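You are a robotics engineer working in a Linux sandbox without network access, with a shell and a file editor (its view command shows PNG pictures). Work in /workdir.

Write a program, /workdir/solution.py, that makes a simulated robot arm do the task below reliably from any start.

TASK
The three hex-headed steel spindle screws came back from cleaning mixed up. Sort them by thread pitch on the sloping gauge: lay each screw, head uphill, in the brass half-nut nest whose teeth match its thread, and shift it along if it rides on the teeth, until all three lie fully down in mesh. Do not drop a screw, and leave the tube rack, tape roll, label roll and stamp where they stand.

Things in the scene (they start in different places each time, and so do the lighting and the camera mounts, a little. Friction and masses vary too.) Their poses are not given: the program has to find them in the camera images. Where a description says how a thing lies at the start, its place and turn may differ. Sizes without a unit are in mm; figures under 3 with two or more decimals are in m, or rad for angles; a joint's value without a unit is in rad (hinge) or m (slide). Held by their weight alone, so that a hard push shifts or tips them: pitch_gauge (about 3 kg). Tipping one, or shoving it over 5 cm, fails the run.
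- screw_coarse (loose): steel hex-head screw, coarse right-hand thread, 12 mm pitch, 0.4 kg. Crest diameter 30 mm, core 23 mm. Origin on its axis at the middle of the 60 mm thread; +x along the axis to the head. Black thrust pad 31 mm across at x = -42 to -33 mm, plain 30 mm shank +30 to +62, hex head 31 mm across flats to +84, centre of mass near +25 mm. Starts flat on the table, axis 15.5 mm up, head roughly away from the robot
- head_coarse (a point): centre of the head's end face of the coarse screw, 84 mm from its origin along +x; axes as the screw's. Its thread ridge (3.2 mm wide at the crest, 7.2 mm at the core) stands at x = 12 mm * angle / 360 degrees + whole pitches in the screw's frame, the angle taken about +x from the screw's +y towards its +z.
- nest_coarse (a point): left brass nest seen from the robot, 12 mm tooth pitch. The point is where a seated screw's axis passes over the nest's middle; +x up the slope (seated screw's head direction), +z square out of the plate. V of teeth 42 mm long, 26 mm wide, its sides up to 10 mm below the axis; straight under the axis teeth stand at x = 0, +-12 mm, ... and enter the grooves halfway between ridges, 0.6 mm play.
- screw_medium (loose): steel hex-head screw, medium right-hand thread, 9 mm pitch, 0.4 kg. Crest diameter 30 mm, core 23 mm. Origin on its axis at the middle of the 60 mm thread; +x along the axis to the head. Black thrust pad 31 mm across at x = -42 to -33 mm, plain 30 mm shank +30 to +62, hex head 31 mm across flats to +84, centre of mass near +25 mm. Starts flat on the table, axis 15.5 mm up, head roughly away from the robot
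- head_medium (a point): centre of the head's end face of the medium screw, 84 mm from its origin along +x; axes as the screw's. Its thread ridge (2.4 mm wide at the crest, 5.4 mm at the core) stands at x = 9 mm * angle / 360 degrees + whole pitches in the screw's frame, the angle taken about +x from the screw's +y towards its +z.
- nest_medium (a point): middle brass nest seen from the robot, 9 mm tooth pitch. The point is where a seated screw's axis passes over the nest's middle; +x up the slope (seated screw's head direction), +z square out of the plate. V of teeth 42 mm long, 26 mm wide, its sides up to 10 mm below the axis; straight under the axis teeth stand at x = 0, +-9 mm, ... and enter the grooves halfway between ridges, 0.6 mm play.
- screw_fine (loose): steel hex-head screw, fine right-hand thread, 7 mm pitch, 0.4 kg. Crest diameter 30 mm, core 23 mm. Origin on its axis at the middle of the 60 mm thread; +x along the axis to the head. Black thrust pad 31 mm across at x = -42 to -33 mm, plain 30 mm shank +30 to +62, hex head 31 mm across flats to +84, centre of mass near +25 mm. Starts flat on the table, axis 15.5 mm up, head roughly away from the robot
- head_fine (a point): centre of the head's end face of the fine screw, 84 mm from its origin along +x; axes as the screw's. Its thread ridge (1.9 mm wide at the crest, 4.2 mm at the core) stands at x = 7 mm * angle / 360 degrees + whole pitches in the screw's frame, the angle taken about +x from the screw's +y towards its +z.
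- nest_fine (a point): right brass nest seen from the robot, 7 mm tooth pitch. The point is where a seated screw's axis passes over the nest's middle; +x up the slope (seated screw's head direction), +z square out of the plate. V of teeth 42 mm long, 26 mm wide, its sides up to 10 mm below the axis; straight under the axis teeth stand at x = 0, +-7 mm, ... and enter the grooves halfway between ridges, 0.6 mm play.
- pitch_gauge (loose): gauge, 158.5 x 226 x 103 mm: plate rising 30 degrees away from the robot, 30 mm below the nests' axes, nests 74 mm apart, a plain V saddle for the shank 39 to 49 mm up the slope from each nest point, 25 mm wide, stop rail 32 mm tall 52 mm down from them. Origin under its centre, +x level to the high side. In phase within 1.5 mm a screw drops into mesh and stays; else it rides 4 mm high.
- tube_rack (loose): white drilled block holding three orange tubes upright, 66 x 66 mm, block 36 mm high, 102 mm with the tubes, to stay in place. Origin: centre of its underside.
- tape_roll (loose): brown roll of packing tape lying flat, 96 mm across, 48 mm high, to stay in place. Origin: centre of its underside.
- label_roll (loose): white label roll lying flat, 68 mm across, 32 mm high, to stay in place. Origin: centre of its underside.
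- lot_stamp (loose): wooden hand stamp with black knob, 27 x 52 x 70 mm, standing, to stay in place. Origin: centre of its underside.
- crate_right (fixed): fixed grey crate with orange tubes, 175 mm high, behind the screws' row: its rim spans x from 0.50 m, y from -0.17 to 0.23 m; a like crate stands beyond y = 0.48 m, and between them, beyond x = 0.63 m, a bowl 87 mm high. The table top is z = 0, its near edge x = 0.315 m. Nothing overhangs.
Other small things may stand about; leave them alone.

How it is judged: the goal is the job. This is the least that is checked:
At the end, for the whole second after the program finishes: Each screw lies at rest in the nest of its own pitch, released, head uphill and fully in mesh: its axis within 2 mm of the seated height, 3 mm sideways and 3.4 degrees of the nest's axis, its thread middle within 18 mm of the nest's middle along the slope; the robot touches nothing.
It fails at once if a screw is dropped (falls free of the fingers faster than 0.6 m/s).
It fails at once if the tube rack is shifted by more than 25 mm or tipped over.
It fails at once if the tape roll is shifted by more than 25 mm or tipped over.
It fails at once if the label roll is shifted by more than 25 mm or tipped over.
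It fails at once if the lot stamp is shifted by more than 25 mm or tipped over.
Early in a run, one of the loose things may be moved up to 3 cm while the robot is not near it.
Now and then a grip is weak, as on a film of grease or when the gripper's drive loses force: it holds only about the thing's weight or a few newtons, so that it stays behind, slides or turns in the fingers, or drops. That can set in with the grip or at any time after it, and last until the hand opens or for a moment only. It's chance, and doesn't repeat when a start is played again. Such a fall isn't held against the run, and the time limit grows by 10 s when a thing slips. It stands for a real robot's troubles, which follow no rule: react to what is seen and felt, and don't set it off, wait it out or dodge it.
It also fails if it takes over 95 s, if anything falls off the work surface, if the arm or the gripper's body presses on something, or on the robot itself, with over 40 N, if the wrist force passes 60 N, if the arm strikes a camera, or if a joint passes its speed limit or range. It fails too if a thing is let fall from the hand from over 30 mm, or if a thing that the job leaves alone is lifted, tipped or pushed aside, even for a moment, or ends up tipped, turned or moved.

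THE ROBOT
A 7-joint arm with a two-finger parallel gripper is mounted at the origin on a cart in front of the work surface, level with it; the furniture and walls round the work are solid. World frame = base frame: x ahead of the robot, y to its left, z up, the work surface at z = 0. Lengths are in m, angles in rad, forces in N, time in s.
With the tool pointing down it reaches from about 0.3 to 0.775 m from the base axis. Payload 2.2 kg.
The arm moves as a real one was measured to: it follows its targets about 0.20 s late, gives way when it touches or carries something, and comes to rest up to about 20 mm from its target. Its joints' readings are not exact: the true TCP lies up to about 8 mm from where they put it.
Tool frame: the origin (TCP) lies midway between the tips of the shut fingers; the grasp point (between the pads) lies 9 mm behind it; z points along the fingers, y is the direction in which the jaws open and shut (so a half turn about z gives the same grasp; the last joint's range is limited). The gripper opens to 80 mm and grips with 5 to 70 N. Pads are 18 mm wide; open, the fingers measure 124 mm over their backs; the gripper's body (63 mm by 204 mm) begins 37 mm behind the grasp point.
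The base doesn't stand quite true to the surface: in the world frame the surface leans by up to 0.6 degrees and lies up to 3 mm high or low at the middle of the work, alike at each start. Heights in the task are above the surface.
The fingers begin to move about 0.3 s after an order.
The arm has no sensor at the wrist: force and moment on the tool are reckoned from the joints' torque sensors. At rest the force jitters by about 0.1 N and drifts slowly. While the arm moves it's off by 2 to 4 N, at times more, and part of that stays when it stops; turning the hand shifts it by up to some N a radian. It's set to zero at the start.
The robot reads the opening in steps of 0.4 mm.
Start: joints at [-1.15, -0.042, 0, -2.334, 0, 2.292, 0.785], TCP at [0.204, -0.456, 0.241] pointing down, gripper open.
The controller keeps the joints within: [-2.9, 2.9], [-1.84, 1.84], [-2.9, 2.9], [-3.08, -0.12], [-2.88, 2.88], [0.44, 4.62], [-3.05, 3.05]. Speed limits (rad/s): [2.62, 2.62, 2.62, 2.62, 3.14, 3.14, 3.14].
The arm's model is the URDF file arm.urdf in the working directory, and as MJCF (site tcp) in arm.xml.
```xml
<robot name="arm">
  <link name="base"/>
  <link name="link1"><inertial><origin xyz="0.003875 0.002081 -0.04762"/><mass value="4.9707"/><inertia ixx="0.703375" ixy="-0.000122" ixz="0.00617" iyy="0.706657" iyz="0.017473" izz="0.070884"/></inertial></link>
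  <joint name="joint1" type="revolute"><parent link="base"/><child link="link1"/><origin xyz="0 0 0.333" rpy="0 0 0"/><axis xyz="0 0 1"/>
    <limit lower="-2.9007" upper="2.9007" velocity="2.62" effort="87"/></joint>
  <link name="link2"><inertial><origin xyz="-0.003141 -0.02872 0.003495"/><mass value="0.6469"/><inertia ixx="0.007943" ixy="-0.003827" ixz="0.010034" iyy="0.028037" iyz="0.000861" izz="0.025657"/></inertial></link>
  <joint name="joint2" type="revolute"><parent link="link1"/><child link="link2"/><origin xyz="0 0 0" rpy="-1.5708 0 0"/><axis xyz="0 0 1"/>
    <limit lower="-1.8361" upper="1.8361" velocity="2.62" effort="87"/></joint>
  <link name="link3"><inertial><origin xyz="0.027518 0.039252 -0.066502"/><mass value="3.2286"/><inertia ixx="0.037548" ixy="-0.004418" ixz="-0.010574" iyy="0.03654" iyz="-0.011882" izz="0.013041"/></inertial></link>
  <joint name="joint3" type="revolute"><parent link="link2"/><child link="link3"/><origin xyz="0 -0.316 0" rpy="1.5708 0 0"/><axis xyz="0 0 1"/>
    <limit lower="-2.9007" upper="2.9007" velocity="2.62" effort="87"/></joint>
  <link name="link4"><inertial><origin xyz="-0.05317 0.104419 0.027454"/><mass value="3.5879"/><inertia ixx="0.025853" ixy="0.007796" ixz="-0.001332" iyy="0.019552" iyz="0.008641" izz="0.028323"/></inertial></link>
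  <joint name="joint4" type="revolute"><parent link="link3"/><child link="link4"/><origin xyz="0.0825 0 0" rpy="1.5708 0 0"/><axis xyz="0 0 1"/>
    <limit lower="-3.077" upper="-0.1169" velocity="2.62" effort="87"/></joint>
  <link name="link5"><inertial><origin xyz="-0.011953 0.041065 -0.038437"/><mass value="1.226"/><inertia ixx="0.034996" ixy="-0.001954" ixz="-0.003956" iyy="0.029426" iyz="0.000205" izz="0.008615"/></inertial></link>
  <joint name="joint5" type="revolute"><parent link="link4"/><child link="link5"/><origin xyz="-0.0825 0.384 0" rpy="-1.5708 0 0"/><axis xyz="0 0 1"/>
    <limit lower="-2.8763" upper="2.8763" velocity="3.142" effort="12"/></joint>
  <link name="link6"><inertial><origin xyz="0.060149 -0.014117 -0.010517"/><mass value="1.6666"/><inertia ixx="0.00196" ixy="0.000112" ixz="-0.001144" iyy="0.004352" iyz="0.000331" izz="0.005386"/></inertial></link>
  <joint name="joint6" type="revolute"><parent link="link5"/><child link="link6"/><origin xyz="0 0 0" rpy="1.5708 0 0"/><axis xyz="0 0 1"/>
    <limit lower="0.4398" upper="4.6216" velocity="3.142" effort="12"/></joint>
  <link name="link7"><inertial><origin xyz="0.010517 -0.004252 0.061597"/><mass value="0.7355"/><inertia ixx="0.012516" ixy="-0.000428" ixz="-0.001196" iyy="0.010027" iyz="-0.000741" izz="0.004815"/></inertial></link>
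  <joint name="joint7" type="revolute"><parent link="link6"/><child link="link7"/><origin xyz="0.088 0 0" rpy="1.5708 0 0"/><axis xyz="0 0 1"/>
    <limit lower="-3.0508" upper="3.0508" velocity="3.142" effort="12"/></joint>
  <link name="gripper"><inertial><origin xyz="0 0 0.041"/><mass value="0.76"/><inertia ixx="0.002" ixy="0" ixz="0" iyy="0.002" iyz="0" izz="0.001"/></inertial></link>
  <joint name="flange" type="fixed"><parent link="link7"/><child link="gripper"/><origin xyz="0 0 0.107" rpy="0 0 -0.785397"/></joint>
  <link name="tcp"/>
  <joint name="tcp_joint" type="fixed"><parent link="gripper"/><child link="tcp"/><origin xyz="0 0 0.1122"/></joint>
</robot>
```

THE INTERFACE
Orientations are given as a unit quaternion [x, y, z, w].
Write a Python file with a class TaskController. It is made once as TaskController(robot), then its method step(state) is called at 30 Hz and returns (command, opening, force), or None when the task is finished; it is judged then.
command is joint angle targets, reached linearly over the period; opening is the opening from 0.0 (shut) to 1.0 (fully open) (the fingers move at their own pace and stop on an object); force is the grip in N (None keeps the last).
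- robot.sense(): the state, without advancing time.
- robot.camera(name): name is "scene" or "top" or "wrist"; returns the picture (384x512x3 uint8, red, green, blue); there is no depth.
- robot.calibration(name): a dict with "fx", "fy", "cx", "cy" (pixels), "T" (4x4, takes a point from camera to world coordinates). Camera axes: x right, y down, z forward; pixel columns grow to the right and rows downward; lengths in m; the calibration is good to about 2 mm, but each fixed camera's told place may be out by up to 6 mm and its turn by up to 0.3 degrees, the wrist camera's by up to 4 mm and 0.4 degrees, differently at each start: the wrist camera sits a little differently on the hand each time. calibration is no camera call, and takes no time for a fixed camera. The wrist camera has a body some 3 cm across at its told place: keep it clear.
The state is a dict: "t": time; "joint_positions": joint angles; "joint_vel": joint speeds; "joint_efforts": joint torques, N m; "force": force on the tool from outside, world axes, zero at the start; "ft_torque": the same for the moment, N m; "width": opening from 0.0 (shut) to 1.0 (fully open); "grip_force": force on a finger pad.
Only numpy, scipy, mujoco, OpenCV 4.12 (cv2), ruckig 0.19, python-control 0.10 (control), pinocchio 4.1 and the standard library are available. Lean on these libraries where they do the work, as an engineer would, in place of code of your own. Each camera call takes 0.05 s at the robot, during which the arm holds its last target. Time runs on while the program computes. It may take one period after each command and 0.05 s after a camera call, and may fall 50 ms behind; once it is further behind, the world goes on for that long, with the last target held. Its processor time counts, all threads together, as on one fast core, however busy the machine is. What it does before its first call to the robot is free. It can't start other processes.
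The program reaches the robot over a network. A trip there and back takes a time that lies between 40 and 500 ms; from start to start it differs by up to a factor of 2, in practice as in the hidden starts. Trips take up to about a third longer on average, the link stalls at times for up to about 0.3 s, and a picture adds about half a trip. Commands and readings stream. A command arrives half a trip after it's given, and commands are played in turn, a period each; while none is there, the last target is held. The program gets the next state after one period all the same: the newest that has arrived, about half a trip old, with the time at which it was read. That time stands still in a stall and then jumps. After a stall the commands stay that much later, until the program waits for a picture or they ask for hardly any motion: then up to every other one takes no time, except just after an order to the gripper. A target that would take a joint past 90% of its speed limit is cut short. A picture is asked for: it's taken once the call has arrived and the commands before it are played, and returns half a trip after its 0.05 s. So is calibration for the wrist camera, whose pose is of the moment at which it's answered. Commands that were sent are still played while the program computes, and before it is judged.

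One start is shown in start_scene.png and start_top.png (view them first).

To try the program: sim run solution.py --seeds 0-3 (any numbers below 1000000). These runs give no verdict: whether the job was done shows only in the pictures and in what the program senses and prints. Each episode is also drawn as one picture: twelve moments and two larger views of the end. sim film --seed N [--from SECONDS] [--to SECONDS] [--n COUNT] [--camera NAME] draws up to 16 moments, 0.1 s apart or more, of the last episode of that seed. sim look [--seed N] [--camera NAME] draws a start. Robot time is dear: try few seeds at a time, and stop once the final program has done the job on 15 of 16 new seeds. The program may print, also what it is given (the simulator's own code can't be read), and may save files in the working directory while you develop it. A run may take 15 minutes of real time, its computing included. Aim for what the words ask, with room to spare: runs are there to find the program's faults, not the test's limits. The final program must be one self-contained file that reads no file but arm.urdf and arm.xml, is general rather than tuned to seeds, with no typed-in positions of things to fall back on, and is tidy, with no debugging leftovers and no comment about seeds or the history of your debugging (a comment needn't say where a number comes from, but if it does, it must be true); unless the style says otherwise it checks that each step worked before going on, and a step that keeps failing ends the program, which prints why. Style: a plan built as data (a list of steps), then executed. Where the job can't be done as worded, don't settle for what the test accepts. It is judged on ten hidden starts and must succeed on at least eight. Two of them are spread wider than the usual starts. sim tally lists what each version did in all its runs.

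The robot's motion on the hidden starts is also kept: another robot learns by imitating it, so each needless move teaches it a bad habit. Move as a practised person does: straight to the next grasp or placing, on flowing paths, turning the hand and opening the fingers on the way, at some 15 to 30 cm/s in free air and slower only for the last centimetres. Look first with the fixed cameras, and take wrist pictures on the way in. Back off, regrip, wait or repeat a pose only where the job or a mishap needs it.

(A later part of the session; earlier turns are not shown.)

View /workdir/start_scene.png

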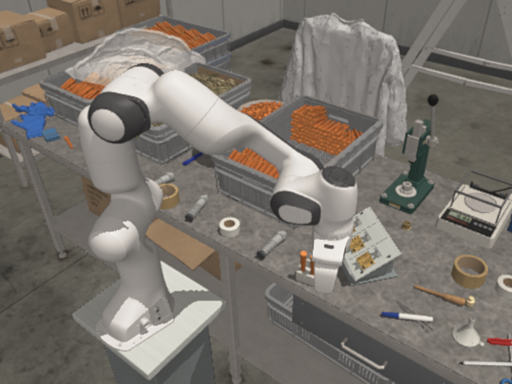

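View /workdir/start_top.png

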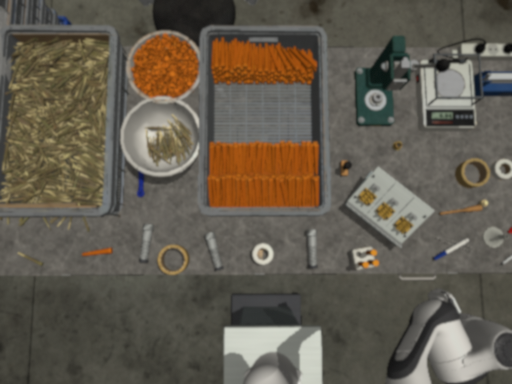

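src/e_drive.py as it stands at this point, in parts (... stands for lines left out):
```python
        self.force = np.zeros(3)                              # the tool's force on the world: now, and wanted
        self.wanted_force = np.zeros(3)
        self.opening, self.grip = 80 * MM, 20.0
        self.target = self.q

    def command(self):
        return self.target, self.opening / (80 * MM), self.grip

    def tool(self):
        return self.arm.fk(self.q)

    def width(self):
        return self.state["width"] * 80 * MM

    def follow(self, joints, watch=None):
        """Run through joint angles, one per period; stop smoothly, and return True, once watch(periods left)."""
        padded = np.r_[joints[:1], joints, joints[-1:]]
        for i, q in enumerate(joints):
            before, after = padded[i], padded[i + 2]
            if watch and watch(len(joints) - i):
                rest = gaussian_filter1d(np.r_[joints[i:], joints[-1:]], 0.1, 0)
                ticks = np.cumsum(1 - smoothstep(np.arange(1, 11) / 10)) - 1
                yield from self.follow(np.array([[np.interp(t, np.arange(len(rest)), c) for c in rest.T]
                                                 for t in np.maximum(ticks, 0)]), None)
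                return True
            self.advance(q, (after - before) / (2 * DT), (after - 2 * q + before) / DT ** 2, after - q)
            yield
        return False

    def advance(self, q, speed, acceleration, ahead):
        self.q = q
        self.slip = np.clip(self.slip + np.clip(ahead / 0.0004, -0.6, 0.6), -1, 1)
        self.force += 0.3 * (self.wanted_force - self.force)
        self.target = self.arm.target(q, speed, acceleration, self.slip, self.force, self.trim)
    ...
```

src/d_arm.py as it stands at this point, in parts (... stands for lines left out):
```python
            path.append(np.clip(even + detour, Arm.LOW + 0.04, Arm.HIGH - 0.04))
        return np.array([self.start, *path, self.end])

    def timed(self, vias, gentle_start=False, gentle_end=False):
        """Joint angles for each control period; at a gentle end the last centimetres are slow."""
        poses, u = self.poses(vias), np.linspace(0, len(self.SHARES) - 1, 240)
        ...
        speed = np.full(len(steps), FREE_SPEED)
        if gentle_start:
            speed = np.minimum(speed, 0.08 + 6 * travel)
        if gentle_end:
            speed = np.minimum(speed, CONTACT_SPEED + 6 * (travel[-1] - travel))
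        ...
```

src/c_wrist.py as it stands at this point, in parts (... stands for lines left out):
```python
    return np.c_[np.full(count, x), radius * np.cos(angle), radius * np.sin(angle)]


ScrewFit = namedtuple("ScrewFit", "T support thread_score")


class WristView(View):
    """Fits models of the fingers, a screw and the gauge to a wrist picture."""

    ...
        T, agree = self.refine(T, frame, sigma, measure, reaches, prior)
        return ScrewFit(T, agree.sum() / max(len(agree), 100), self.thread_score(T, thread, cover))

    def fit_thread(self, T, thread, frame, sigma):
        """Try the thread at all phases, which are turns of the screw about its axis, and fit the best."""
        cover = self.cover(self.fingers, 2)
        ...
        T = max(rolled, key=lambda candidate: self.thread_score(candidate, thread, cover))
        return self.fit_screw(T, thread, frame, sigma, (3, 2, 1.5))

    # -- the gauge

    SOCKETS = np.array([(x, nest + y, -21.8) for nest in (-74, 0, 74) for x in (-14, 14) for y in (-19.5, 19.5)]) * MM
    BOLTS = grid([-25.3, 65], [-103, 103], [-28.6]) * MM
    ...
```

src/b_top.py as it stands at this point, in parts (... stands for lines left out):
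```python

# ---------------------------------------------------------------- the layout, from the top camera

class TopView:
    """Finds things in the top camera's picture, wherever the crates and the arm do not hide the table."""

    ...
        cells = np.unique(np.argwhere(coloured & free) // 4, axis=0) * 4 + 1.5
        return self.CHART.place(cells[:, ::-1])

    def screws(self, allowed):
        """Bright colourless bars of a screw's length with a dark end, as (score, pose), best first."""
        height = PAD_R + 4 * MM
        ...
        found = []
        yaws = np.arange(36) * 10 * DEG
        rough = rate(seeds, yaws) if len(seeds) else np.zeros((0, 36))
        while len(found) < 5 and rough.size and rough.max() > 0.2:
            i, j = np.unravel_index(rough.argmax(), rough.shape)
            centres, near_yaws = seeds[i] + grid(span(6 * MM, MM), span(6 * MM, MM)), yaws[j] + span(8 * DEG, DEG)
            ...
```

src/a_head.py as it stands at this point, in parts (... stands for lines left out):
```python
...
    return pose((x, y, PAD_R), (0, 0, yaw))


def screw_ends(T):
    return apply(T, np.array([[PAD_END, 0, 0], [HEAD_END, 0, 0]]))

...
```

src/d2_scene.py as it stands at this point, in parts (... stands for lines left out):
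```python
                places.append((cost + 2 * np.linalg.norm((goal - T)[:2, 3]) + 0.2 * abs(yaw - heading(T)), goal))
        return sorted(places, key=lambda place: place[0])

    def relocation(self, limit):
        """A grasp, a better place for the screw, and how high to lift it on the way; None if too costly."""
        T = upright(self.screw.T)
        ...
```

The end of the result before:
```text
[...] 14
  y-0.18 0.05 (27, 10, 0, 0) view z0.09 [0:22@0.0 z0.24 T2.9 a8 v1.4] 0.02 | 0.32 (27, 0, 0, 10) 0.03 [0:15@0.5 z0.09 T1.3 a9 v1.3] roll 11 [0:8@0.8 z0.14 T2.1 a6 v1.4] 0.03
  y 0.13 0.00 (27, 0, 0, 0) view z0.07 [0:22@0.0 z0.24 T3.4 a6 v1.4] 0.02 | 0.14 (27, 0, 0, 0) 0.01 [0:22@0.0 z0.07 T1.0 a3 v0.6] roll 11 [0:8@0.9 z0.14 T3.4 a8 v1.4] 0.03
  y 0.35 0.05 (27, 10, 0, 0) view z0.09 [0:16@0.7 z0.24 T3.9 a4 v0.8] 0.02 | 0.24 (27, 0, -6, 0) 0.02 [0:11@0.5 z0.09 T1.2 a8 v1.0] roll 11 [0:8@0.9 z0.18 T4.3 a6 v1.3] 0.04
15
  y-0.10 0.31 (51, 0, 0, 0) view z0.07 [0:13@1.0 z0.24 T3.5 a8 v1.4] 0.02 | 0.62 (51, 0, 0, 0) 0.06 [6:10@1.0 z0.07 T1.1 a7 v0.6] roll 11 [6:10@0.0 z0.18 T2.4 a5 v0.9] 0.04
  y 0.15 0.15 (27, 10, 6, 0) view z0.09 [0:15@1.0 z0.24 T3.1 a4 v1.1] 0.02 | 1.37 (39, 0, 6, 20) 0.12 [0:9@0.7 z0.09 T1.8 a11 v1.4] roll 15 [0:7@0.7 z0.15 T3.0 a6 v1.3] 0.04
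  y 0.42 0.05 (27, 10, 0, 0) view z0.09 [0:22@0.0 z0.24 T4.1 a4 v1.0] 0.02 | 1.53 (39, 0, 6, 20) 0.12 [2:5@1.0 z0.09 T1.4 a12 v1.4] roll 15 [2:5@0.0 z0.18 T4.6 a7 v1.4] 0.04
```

```bash
cd /workdir; python3 - <<'E'
s=open('src/e_drive.py').read()
a=s.index("    def follow("); b=s.index("    def advance(")
s=s[:a]+'''    def follow(self, joints, watch=None):
        """Run through joint angles, one set for each period. If watch(seconds left) names a trouble, brake
        along the path and return that trouble."""
        padded = np.r_[joints[:1], joints, joints[-1:]]
        for i, q in enumerate(joints):
            trouble = watch and watch((len(joints) - i) * DT)
            if trouble:
                ticks = i + np.r_[0, np.cumsum(1 - smoothstep(np.arange(1, 11) / 10))]
                yield from self.follow(np.array([np.interp(ticks, np.arange(len(joints)), j) for j in joints.T]).T)
                return trouble
            before, after = padded[i], padded[i + 2]
            if i == 0:
                before = 2 * q - after
            self.advance(q, (after - before) / (2 * DT), (after - 2 * q + before) / DT ** 2, after - q)
            yield
        return None

'''+s[b:]
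s=s.replace('''        self.target = self.q

''','''        self.target = self.q
        self.usual_force = np.zeros(3)
        self.lens = robot.calibration("wrist")
        self.mount = inv(self.arm.fk(robot.sense()["joint_positions"])) @ self.lens["T"]

    def update(self, state):
        self.state = state
        self.usual_force += 0.03 * (state["force"] - self.usual_force)

    def bumped(self):
        """The force reading wanders as the arm moves, so only a quick rise counts."""
        return np.linalg.norm(self.state["force"] - self.usual_force) > 14

''')
s+='''    def step_to(self, goal, vias=(), watch=None, **pace):
        """A short move that keeps the arm's posture."""
        move = Move(self.arm, self.q, self.arm.nearby(goal, self.q))
        return (yield from self.follow(move.timed(vias, **pace), watch))

    def look(self, touching=False):
        """A wrist picture at rest. Motion goes on from where the arm really is."""
        yield from self.hold(2 * DT)
        image = self.robot.camera("wrist")
        self.state = self.robot.sense()
        q = np.array(self.state["joint_positions"])
        lag = self.arm.servo(q)[2] @ (self.q - q)
        self.trim = np.zeros(7) if touching else np.clip(self.trim + lag, -0.4, 0.4)
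        self.q = q
        return WristView(image, self.lens, self.tool(), self.mount, self.width())

    def look_down(self):
        calibration = self.robot.calibration("top")
        return TopView(View(self.robot.camera("top"), calibration, calibration["T"]), self.arm.spheres(self.q))

'''
open('src/e_drive.py','w').write(s)
E
cat > src/f_task.py <<'E'

# ---------------------------------------------------------------- the job

CYCLE = ["approach", "identify", "make_room", "grasp", "carry", "seat", "release"]
PLAN = ["survey", *CYCLE, *CYCLE, *CYCLE, "withdraw"]

# After a mishap, these steps replace the rest of the current cycle.
REMEDIES = {
    "layout unclear": ["survey"],
    "screw not seen": ["find_screw", *CYCLE],
    "screw moved": CYCLE,
    "blocked": ["back_off", *CYCLE],
    "poor grip": ["let_go", *CYCLE],
    "screw lost": ["find_screw", *CYCLE],
    "carry disturbed": ["check_hold", "carry", "seat", "release"],
    "screw askew": ["put_down", *CYCLE],
    "gauge not seen": ["carry", "seat", "release"],
    "not in mesh": ["carry", "seat", "release"],
    "rose on release": ["grip_again", "seat", "release"],
}
ATTEMPTS = 4                   # of one step with one screw
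GRIP_FORCE = 68.0
UP = np.array([0, 0, 1.0])
WEIGHT = 9.81 * SCREW_MASS * Arm.MASS_SCALE * UP


class Mishap(Exception):
    """Its first argument is a key of REMEDIES."""


def mesh_shift(thread, roll):
    """How far up the slope from the nest's middle a screw turned by `roll` has its grooves over the teeth."""
    return 1.5 * MM + wrap(thread.pitch * (roll / (2 * np.pi) - 0.25) - 1.5 * MM, thread.pitch)


def roll_of(T):
    return np.arctan2(T[2, 1], T[1, 1])


class TaskController:

    def __init__(self, robot):
        self.driver = Driver(robot)
        self.arm = self.driver.arm
        self.scene = None
        self.screw = None          # the one being worked on
        self.planner = None
        self.held = None           # its pose in the tool frame, while it is gripped
        self.leave = np.zeros(3)   # the way out from where the hand is
        self.gauge_seen = False
        self.job = self.execute(PLAN)

    def step(self, state):
        self.driver.update(state)
        return self.driver.command() if next(self.job, "finished") is None else None

    def execute(self, plan):
        agenda, failures = list(plan), Counter()
        while agenda:
            name = agenda[0]
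            try:
                yield from getattr(self, name)()
                del agenda[0]
            except Mishap as mishap:
                reason = mishap.args[0]
                print(f"{self.driver.state['t']:.1f} s, {name}: {reason}")
                failures[name, self.screw] += 1
                if failures[name, self.screw] >= ATTEMPTS:
                    print(f"Giving up: step '{name}' has failed {ATTEMPTS} times ({reason}).")
                    return
                agenda[:agenda.index("release") + 1 if self.screw else 1] = REMEDIES[reason]
        print("All three screws lie in mesh.")

    # -- looking at the table

    def survey(self):
        """Calibrate the wrist camera on the fingers, and find everything with the top camera."""
        driver = self.driver
        error = (yield from driver.look()).mount_error()
        if error is not None:
            driver.mount = inv(error) @ driver.mount
        top = driver.look_down()
        gauge = top.gauge()
        if gauge is None:
            raise Mishap("layout unclear")
        self.scene = scene = Scene(gauge)
        row = (top.XY[..., 0] < 0.56) & (np.abs(top.XY[..., 1]) < 0.55) & self.off_gauge(top)
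        scene.tubes = top.tubes(row)
        scene.rolls = {name: xy for name in ROLLS if (xy := top.roll(name, row)) is not None}
        free = self.free_table(top)
        scene.clutter = top.clutter(free)
        for score, T in top.screws(free & (top.XY[..., 0] < 0.64) & (top.XY[..., 1] > gauge[1, 3]))[:3]:
            scene.screws.append(Screw(T if T[0, 0] > 0 else end_for_end(T)))
        if len(scene.screws) < 3:
            raise Mishap("layout unclear")

    def off_gauge(self, top):
        local = apply(inv(self.scene.gauge), np.dstack([top.XY, np.full(top.XY.shape[:2], 60 * MM)]))
        return box_distance(local, (-0.075, -0.128, -1), (0.125, 0.128, 1)) > 0

    def free_table(self, top):
        scene = self.scene
        taken = [(xy, ROLLS[name][0] + 12 * MM) for name, xy in scene.rolls.items()]
        if scene.tubes is not None:
            taken += [(scene.rack()[:2, 3], 50 * MM)] + [(xy, 50 * MM) for xy in scene.tubes]
        return np.all([self.off_gauge(top)] + [np.linalg.norm(top.XY - xy, axis=-1) > r for xy, r in taken], 0)

    def refresh(self):
        """Things may have been moved: find again those that the arm does not hide from the top camera."""
        scene, top = self.scene, self.driver.look_down()

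        def near(xy, distance=45 * MM):
            return np.linalg.norm(top.XY - xy, axis=-1) < distance

        if not self.gauge_seen and top.sees(scene.gauge[:2, 3], 0.1, NEST_HEIGHT):
            gauge = top.gauge()
            scene.gauge = scene.gauge if gauge is None else gauge
        for name, xy in scene.rolls.items():
            if top.sees(xy, ROLLS[name][0] + 10 * MM, ROLLS[name][1]):
                found = top.roll(name, near(xy))
                scene.rolls[name] = xy if found is None else found
        if scene.tubes is not None and top.sees(scene.rack()[:2, 3], 45 * MM, TUBE_TOP):
            found = top.tubes(near(scene.rack()[:2, 3], 75 * MM))
            scene.tubes = scene.tubes if found is None else found
        for screw in scene.loose():
            middle = screw_ends(screw.T).mean(0)[:2]
            if screw is not self.screw and all(top.sees(p[:2], 25 * MM, PAD_R) for p in screw_ends(screw.T)):
                for score, T in top.screws(near(middle, 40 * MM), 1):
                    if score > SCREW_SCORE:
                        screw.T = T if T[:3, 0] @ screw.T[:3, 0] > 0 else end_for_end(T)

    # -- picking up

    def next_screw(self):
        """The screw with the most room between the hand and things that may yet be moved; then the nearest."""
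        def rank(screw):
            hand = hand_on(screw.T, Grasp(27 * MM, 0))
            scene = self.scene
            things = [(xy, ROLLS[name][0] * (ROLLS[name][1] > 40 * MM)) for name, xy in scene.rolls.items()]
            things += [(xy, 30 * MM) for xy in (() if scene.tubes is None else scene.tubes)]
            ends = apply(hand, np.array([[0, -0.1, 0], [0, 0.1, 0]]))[:, :2]
            room = min([segment_distance(xy, *ends) - radius for xy, radius in things] + [60 * MM])
            cramped = Planner(self.arm, scene, screw).grasp(limit=1)[0]
            return cramped - 30 * room + 0.2 * np.linalg.norm((hand - self.driver.tool())[:3, 3])
        return min(self.scene.loose(), key=rank)

    def travel(self, goal, arrive, watch=None, **pace):
        driver = self.driver
        joints = self.planner.route(driver.q, goal, self.leave, arrive, self.held, **pace)
        self.leave = np.zeros(3)
        if not pace.get("gentle_end"):
            driver.trim = np.zeros(7)
        return (yield from driver.follow(joints, watch or (lambda _: driver.bumped() and "blocked")))

    def approach(self):
        """Go to where the wrist camera has a good view of the screw."""
        self.screw = self.screw or self.next_screw()
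        self.planner = Planner(self.arm, self.scene, self.screw)
        grasp = self.planner.grasp(limit=2.5)[1] or self.planner.grasp(PULLING_GRASPS)[1]
        viewpoint = self.planner.viewpoint(grasp)
        self.driver.opening = OPENING
        if (yield from self.travel(viewpoint, -viewpoint[:3, 2] * 25 * MM)):
            raise Mishap("blocked")

    def identify(self):
        """Measure the screw's pose, pitch and thread phase."""
        screw, scene = self.screw, self.scene
        view = yield from self.driver.look()
        expected = upright(screw.T)
        fit = view.find_screw(expected)
        if fit.support < SUPPORT:
            raise Mishap("screw not seen")
        taken = {other.kind for other in scene.screws if other is not screw}
        fits = {kind: view.fit_thread(fit.T, THREADS[kind], fit.T, ON_TABLE)
                for kind in THREADS if kind not in taken and screw.kind in (None, kind)}
        kind, *others = sorted(fits, key=lambda kind: -fits[kind].thread_score)
        if not others or fits[kind].thread_score - fits[others[0]].thread_score > 0.08:
            screw.kind = kind
        screw.T = fits[kind].T
        offset = (screw.T - expected)[:3, 3]
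        scene.offset = offset * (1, 1, 0.7) if np.linalg.norm(offset) < 16 * MM else (0, 0, 0)
        self.planner = Planner(self.arm, scene, screw)

    def make_room(self):
        """If no grasp suits both the screw's place and its nest, move the screw to a better place first."""
        driver = self.driver
        cost, self.chosen = self.planner.grasp()
        relocation = cost > REGRASP_COST + 0.7 and self.planner.relocation(cost - REGRASP_COST)
        if not relocation:
            return
        grasp, goal, lift = relocation
        yield from self.close_on(grasp)
        hand = goal @ turn(x=grasp.roll) @ hold_of(grasp)
        hand[2, 3] = driver.tool()[2, 3]
        driver.wanted_force = WEIGHT
        vias = [T[:3, 3] + 1.33 * lift * UP for T in (driver.tool(), hand)]
        trouble = yield from driver.follow(
            Move(self.arm, driver.q, self.arm.posture(hand)).timed(vias, True, True), self.watch_load)
        self.screw.T = goal
        yield from self.let_go()
        raise Mishap("screw lost" if trouble else "screw moved")

    def close_on(self, grasp):
        driver = self.driver
        hand = hand_on(upright(self.screw.T), grasp)

        def watch(seconds_left):
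            if seconds_left < 0.35:
                driver.opening, driver.grip = 0, GRIP_FORCE
            return driver.bumped() and "blocked"

        if (yield from self.travel(hand, -hand[:3, 2] * 35 * MM, watch, gentle_end=True)):
            raise Mishap("blocked")
        if len(self.scene.loose()) > 1:
            self.refresh()
        yield from self.fingers_shut()

    def fingers_shut(self):
        driver = self.driver
        firm = yield from driver.hold(1.0, lambda: driver.state["grip_force"] > 0.7 * GRIP_FORCE)
        if not (firm and 24 * MM < driver.width() < 38 * MM):
            raise Mishap("poor grip")

    def grasp(self):
        """Grip the screw, and measure how it sits in the fingers."""
        screw, grasp = self.screw, self.chosen
        yield from self.close_on(grasp)
        view = yield from self.driver.look(touching=True)
        expected = view.tool @ inv(turn(x=grasp.roll) @ hold_of(grasp)) @ inv(upright(screw.T)) @ screw.T
        fit = view.fit_held(expected, THREADS.get(screw.kind))
        if fit.support < SUPPORT or not screw.kind:
            raise Mishap("poor grip")
        screw.T, self.held = fit.T, inv(view.tool) @ fit.T
        self.leave = -view.tool[:3, 2] * 50 * MM

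    def let_go(self):
        driver = self.driver
        driver.opening, driver.wanted_force = OPENING, np.zeros(3)
        self.held, self.leave = None, -driver.tool()[:3, 2] * 35 * MM
        yield from driver.hold(1.2, lambda: driver.width() > OPENING - 5 * MM)

    # -- laying down

    def watch_load(self, seconds_left):
        driver = self.driver
        if driver.width() < 21 * MM:
            return "screw lost"
        return driver.bumped() and "carry disturbed"

    def meshing_pose(self):
        """The tool pose that puts the held screw in its nest, in phase with the teeth."""
        screw = upright(self.held, (0, 0, -1))
        roll = self.planner.nest_roll(inv(screw))[1]
        along = mesh_shift(THREADS[self.screw.kind], roll + roll_of(inv(screw) @ self.held))
        return self.scene.nest(self.screw.kind) @ pose((along, 0, 0), (roll, 0, 0)) @ inv(screw)

    def carry(self):
        """Take the screw to just above its nest."""
        self.driver.wanted_force = WEIGHT
        self.planner = Planner(self.arm, self.scene, self.screw)
        trouble = yield from self.travel(shift(z=NEST_HOVER) @ self.meshing_pose(), 20 * MM * UP, self.watch_load,
                                         gentle_start=True)
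        if trouble:
            raise Mishap(trouble)

    def look_at_gauge(self, touching):
        """Measure the screw and the gauge in one picture; returns the screw's pose in its nest's frame."""
        scene, screw = self.scene, self.screw
        view = yield from self.driver.look(touching)
        fit = view.fit_held(view.tool @ self.held, THREADS[screw.kind])
        if fit.support < SUPPORT:
            raise Mishap("screw askew")
        self.held = inv(view.tool) @ fit.T
        gauge, bolts = view.fit_gauge(scene.gauge, [fit.T], scene.seats(), 0 if touching else 40 * MM,
                                      0.005 if self.gauge_seen else 0.015)
        if bolts >= 3:
            scene.gauge, self.gauge_seen = gauge, True
        elif not touching:
            raise Mishap("gauge not seen")
        return inv(scene.nest(screw.kind)) @ fit.T

    def seat(self):
        """Lay the screw in phase with the teeth; while it rides on them, shift it along."""
        driver, thread = self.driver, THREADS[self.screw.kind]
        yield from self.look_at_gauge(touching=False)
        self.planner = Planner(self.arm, self.scene, self.screw)
        normal, uphill = self.scene.gauge[:3, 2], self.scene.gauge[:3, 0]
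        for nudge in np.array([0, 0, 2.2, -2.2, 4.4, -4.4]) * MM:
            goal = shift(*(nudge * uphill - 0.5 * MM * normal)) @ self.meshing_pose()
            height = (driver.tool() - goal)[:3, 3] @ normal
            vias = [goal[:3, 3] + normal * h for h in (max(0.75 * height, 6 * MM), max(0.4 * height, 5 * MM))]
            driver.wanted_force = WEIGHT
            trouble = yield from driver.step_to(goal, vias, self.watch_load, gentle_end=True)
            if trouble == "screw lost":
                raise Mishap(trouble)
            driver.wanted_force = -2 * normal
            yield from driver.hold(0.2)
            if self.in_mesh((yield from self.look_at_gauge(touching=True))):
                return
        self.leave = 20 * MM * normal
        raise Mishap("not in mesh")

    @staticmethod
    def in_mesh(lie):
        return lie[2, 3] < 1.8 * MM and abs(lie[1, 3]) < 2.5 * MM and np.hypot(*lie[1:3, 0]) < 3 * DEG

    def release(self):
        """Open the fingers, and see that the screw stays down."""
        driver, scene, screw = self.driver, self.scene, self.screw
        held = self.held
        driver.opening, driver.wanted_force = OPENING, np.zeros(3)
        yield from driver.hold(DT)
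        if len(scene.loose()) > 1:
            self.refresh()
        yield from driver.hold(1.2, lambda: driver.width() > 40 * MM)
        lie = yield from self.look_at_gauge(touching=True)
        if not self.in_mesh(lie):
            raise Mishap("rose on release")
        screw.seat = shift(y=THREADS[screw.kind].nest_y) @ lie
        self.screw, self.held, self.leave = None, None, 45 * MM * unit(UP + scene.gauge[:3, 2])

    def grip_again(self):
        self.driver.opening = 0
        yield from self.fingers_shut()

    def withdraw(self):
        yield from self.driver.step_to(shift(*1.5 * self.leave) @ self.driver.tool(), gentle_start=True)
E
python3 - <<'E'
s=open('/workdir/src/c_wrist.py').read()
s=s.replace('''ScrewFit = namedtuple("ScrewFit", "T support thread_score")
''','''ScrewFit = namedtuple("ScrewFit", "T support thread_score")
SUPPORT = 0.55                 # least share of a fitted outline that must lie on edges
ON_TABLE = (0.01, 0.01, 0.01, 1, 0.01, 0.1)       # doubt about a screw's pose, as a twist in its own frame
''')
s=s.replace('''    # -- the gauge
''','''    def find_screw(self, T):
        """A screw on the table, up to some centimetres from T."""
        T = self.search_screw(T, T, [
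            (grid(span(42 * MM, 3 * MM), span(42 * MM, 3 * MM), [0], [0], [0], span(16 * DEG, 4 * DEG)), 3 * MM),
            (grid(span(4 * MM, MM), span(3 * MM, MM), span(12 * MM, 4 * MM), [0], [0], span(3 * DEG, 1.5 * DEG)), MM)])
        return self.fit_screw(T, None, T, (0.01, 0.01, 0.01, 1e-4, 0.01, 0.1), (4, 2))

    def fit_held(self, T, thread):
        """A screw between the fingers that was last known at T; it may have slid or turned since."""
        frame = self.tool @ shift(z=-7 * MM)
        sigma = (0.002, 0.002, 0.002, 0.08, 0.05, 0.05)
        fit = self.fit_screw(T, thread, frame, sigma, (8, 4, 2, 1.5))
        return fit

    # -- the gauge
''')
open('/workdir/src/c_wrist.py','w').write(s)
s=open('/workdir/src/b_top.py').read()
s=s.replace("def screws(self, allowed):","def screws(self, allowed, count=5):").replace("len(found) < 5","len(found) < count")
s=s.replace("class TopView:","SCREW_SCORE = 0.55              # TopView.screws rates a screw above this\n\n\nclass TopView:")
open('/workdir/src/b_top.py','w').write(s)
s=open('/workdir/src/a_head.py').read()
s=s.replace("def screw_ends(T):","def end_for_end(T):\n    return T @ pose((PAD_END + HEAD_END, 0, 0), (0, 0, np.pi))\n\n\ndef screw_ends(T):")
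open('/workdir/src/a_head.py','w').write(s)
E
cat > dev/logger.py <<'E'

# ======== development logging ========
import pickle, time, traceback, os
np.set_printoptions(precision=1,suppress=True,linewidth=200)
LOG={'pics':[],'ticks':[],'tops':[]}
def _wrap(cls,name,after):
    f=getattr(cls,name)
    def g(self,*a,**k):
        t=time.process_time(); r=f(self,*a,**k); after(self,a,r,time.process_time()-t); return r
    setattr(cls,name,g)
def _wv(s,a,r,dt): s.rec={'args':a,'t':C.driver.state['t'] if C else 0,'fits':[],'step':STEP[0],'q':C.driver.q.copy()}; LOG['pics'].append(s.rec)
_wrap(WristView,'__init__',_wv)
_wrap(Driver,'look_down',lambda s,a,r,dt:LOG['tops'].append((s.state['t'],np.exp(r.view.log).round().astype(np.int16)-8,r.view.K,r.view.T,s.q.copy())))
def _fit(n):
    def h(s,a,r,dt):
        th=a[1] if len(a)>1 and isinstance(a[1],Thread) else None
        s.rec['fits'].append((n,a[0],tuple(th) if th else None,tuple(r)))
        extra=''
        if n=='fit_held': extra=' d %s'%(twist(inv(s.tool@shift(z=-.007))@r.T@inv(a[0])@s.tool@shift(z=-.007))*[1e3,1e3,1e3,57,57,57])
        if n=='find_screw': extra=' d %s'%(twist(inv(a[0])@r.T)*[1e3,1e3,1e3,57,57,57])
        if n=='fit_thread': extra=' roll %.0f'%(roll_of(inv(upright(r.T))@r.T)/DEG)
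        P('     %s %s sup %.2f thr %.2f%s cpu %.2f'%(n,th and round(th.pitch*1000),r.support,r.thread_score,extra,dt))
    return h
for n in('find_screw','fit_thread','fit_held'): _wrap(WristView,n,_fit(n))
def _g(s,a,r,dt): s.rec['fits'].append(('gauge',a,None,r)); P('     gauge bolts %d d %s cpu %.2f'%(r[1],twist(inv(a[0])@r[0])*[1e3,1e3,1e3,57,57,57],dt))
_wrap(WristView,'fit_gauge',_g)
_G=lambda g:None if g is None else (round(g.along*1000),*[round(x/DEG) for x in g[1:]])
_wrap(Planner,'relocation',lambda s,a,r,dt:P('     reloc',r and (_G(r[0]),r[1][:2,3]*1000,round(heading(r[1])/DEG),r[2]),'cpu %.2f'%dt))
C=None; STEP=['']; LINES=[]
def P(*a): LINES.append(' '.join(map(str,a)))
def print(*a): P('!!',*a)
_Base=TaskController
class TaskController(_Base):
    def __init__(s,robot):
        global C; C=s
        for n in set(PLAN+sum(REMEDIES.values(),[])):
            if hasattr(s,n): setattr(s,n,s._named(n,getattr(s,n)))
        super().__init__(robot); s.key='%.5f'%robot.calibration('top')['T'][0,3]
    def _named(s,n,f):
        def g(*a,**k):
            STEP[0]=n; d=s.driver
            P('%5.1f %s w %.1f F %.0f'%(d.state['t'],n,d.width()*1000,d.state['grip_force']),(_G(s.chosen),s.screw.kind,s.screw.T[:2,3]*1000) if n=='grasp' else '')
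            return (yield from f(*a,**k))
        return g
    def in_mesh(s,lie):
        r=_Base.in_mesh(lie); th=THREADS[s.screw.kind]
        P('     LIE',r,lie[:3,3]*1000,'ang',lie[1:3,0]/DEG,'phase err %.1f'%(wrap(lie[0,3]-mesh_shift(th,roll_of(lie)),th.pitch)*1000),'F',s.driver.state['force']-s.driver.usual_force); return r
    def step(s,st):
        try: r=super().step(st)
        except Exception: P(traceback.format_exc()); r=None
        d=s.driver; LOG['ticks'].append((st,d.target.copy(),d.q.copy(),d.opening,STEP[0]))
        if r is None or len(LOG['ticks'])%30==0: open(f'data/run_{s.key}.txt','w').write('\n'.join(LINES)+'\n')
        if r is None or SAVE_OFTEN and len(LOG['ticks'])%150==0: pickle.dump(LOG,open(f'data/run_{s.key}.pkl','wb'))
        if len(LOG['ticks'])==1: __import__('builtins').print('KEY',s.key)
        return r
SAVE_OFTEN=True
E
cat > dev/go.sh <<'E'
#!/bin/bash
# build, run the logged build, and file the logs by seed
cd /workdir
cat src/a_head.py src/b_top.py src/c_wrist.py src/d_arm.py src/d2_scene.py src/e_drive.py src/f_task.py > solution.py
[ -z "$1" ] && exit
cat solution.py dev/logger.py > dev/logged.py
sim run dev/logged.py --seeds $1 > data/last.log
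python3 - "$2" <<'P'
import re,os,sys
t=open('data/last.log').read()
for blk in re.split(r'(?=^seed \d+: )',t,flags=re.M):
    m=re.match(r'seed (\d+):',blk); k=re.search(r'KEY (\S+)',blk)
    print('\n'.join(l for l in blk.splitlines() if 'KEY' not in l and 'printed' not in l))
    if m and k:
        for e in('txt','pkl'):
            if os.path.exists(f'data/run_{k[1]}.{e}'): os.rename(f'data/run_{k[1]}.{e}',f'data/r{m[1]}.{e}')
        L=open(f'data/r{m[1]}.txt').read().splitlines()
        print('\n'.join(l for l in L if sys.argv[1]!='q' or re.search('!!|LIE|grasp|reloc|Error',l)))
P
E
chmod +x dev/go.sh; dev/go.sh 0
```

```text

seed 0: ran (29.26 s, 0.9 s of it while the program computed)
  peaks (forces smoothed over 0.04 s; joint_speed as a share of its limit): {'wrist_N': 6.68, 'joint_speed': 0.47}
seed 0 drawn, picture: /workdir/pics/film_23_0.png
1 run
  0.0 survey w 79.8 F 0 
  0.2 approach w 79.8 F 0 
  3.9 identify w 50.1 F 0 
     find_screw None sup 0.75 thr 0.34 d [ 2.9 -4.7  0.3  0.  -0.9  4.2] cpu 0.05
     fit_thread 12 sup 0.96 thr 0.83 roll -18 cpu 0.01
     fit_thread 9 sup 0.73 thr 0.27 roll 162 cpu 0.01
     fit_thread 7 sup 0.73 thr 0.28 roll -161 cpu 0.01
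  4.1 make_room w 50.1 F 0 
  4.1 grasp w 50.1 F 0 ((27, 0, 0, 0), 'coarse', array([404.6, 129.5]))
     fit_held 12 sup 0.93 thr 0.85 d [ 1.8  0.4 -0.8 -3.3 -0.1  0.5] cpu 0.01
  5.7 carry w 28.5 F 68 
  9.1 seat w 28.5 F 68 
     fit_held 12 sup 0.88 thr 0.74 d [ 0.1 -0.1 -0.  -0.1 -0.2  0. ] cpu 0.01
     gauge bolts 4 d [ 5.  -2.3  0.1  0.2 -0.7  0.7] cpu 0.02
     fit_held 12 sup 0.91 thr 0.84 d [-0.   0.1  0.1 -0.4 -0.3 -0.1] cpu 0.02
     gauge bolts 4 d [-0.9  0.4  0.2  0.1  0.   0.1] cpu 0.01
     LIE True [-3.3  0.3 -1.7] ang [-0.   0.2] phase err -0.2 F [-3.9  3.   6. ]
 10.6 release w 28.5 F 68 
     fit_held 12 sup 0.89 thr 0.78 d [ 0.3  0.1 -0.1 -1.7 -0.4  0.2] cpu 0.01
     gauge bolts 4 d [ 0.   0.1  0.   0.  -0.   0. ] cpu 0.00
     LIE True [-3.4  0.5 -1.7] ang [-0.3  0.5] phase err -0.3 F [-0.8 -0.4  1.9]
 11.4 approach w 49.7 F 0 
 15.8 identify w 50.1 F 0 
     find_screw None sup 0.76 thr 0.41 d [ 4.1 -4.9  3.2  0.  -1.1  0.1] cpu 0.03
     fit_thread 9 sup 0.95 thr 0.83 roll -33 cpu 0.01
     fit_thread 7 sup 0.75 thr 0.30 roll -158 cpu 0.01
 16.0 make_room w 50.1 F 0 
 16.0 grasp w 50.1 F 0 ((27, 0, 0, 0), 'medium', array([416.2, 455.5]))
     fit_held 9 sup 0.53 thr 0.10 d [-1.2  0.6 -0.1 -1.1 -0.2  0.4] cpu 0.01
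!! 17.6 s, grasp: poor grip
 17.6 let_go w 28.5 F 68 
 18.2 approach w 45.1 F 0 
 19.1 identify w 50.1 F 0 
     find_screw None sup 0.76 thr 0.42 d [ 0.1 -0.7  0.1 -0.  -0.  -0.3] cpu 0.02
     fit_thread 9 sup 0.96 thr 0.82 roll -3 cpu 0.01
 19.3 make_room w 50.1 F 0 
 19.3 grasp w 50.1 F 0 ((27, 0, 0, 0), 'medium', array([416.3, 454.8]))
     fit_held 9 sup 0.48 thr 0.37 d [-1.   0.5 -0.5  0.1 -3.1  2. ] cpu 0.01
!! 21.0 s, grasp: poor grip
 21.0 let_go w 28.5 F 68 
 21.6 approach w 47.4 F 0 
 22.5 identify w 50.1 F 0 
     find_screw None sup 0.75 thr 0.43 d [ 0.  -0.4 -0.3  0.   0.  -0.1] cpu 0.02
     fit_thread 9 sup 0.95 thr 0.83 roll -5 cpu 0.01
 22.7 make_room w 50.1 F 0 
 22.7 grasp w 50.1 F 0 ((27, 0, 0, 0), 'medium', array([416.4, 454.4]))
     fit_held 9 sup 0.49 thr 0.37 d [-1.   0.5 -0.6  0.3 -3.1  2. ] cpu 0.01
!! 24.4 s, grasp: poor grip
 24.4 let_go w 28.5 F 68 
 25.0 approach w 45.1 F 0 
 25.9 identify w 50.1 F 0 
     find_screw None sup 0.76 thr 0.42 d [ 0.  -0.4 -0.4  0.   0.1 -0.1] cpu 0.02
     fit_thread 9 sup 0.96 thr 0.81 roll -6 cpu 0.01
 26.1 make_room w 50.1 F 0 
 26.1 grasp w 50.1 F 0 ((27, 0, 0, 0), 'medium', array([416.4, 453.9]))
     fit_held 9 sup 0.52 thr 0.14 d [-1.2  0.4 -0.7  0.1 -0.3  0.3] cpu 0.01
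!! 27.9 s, grasp: poor grip
!! Giving up: step 'grasp' has failed 4 times (poor grip).
```

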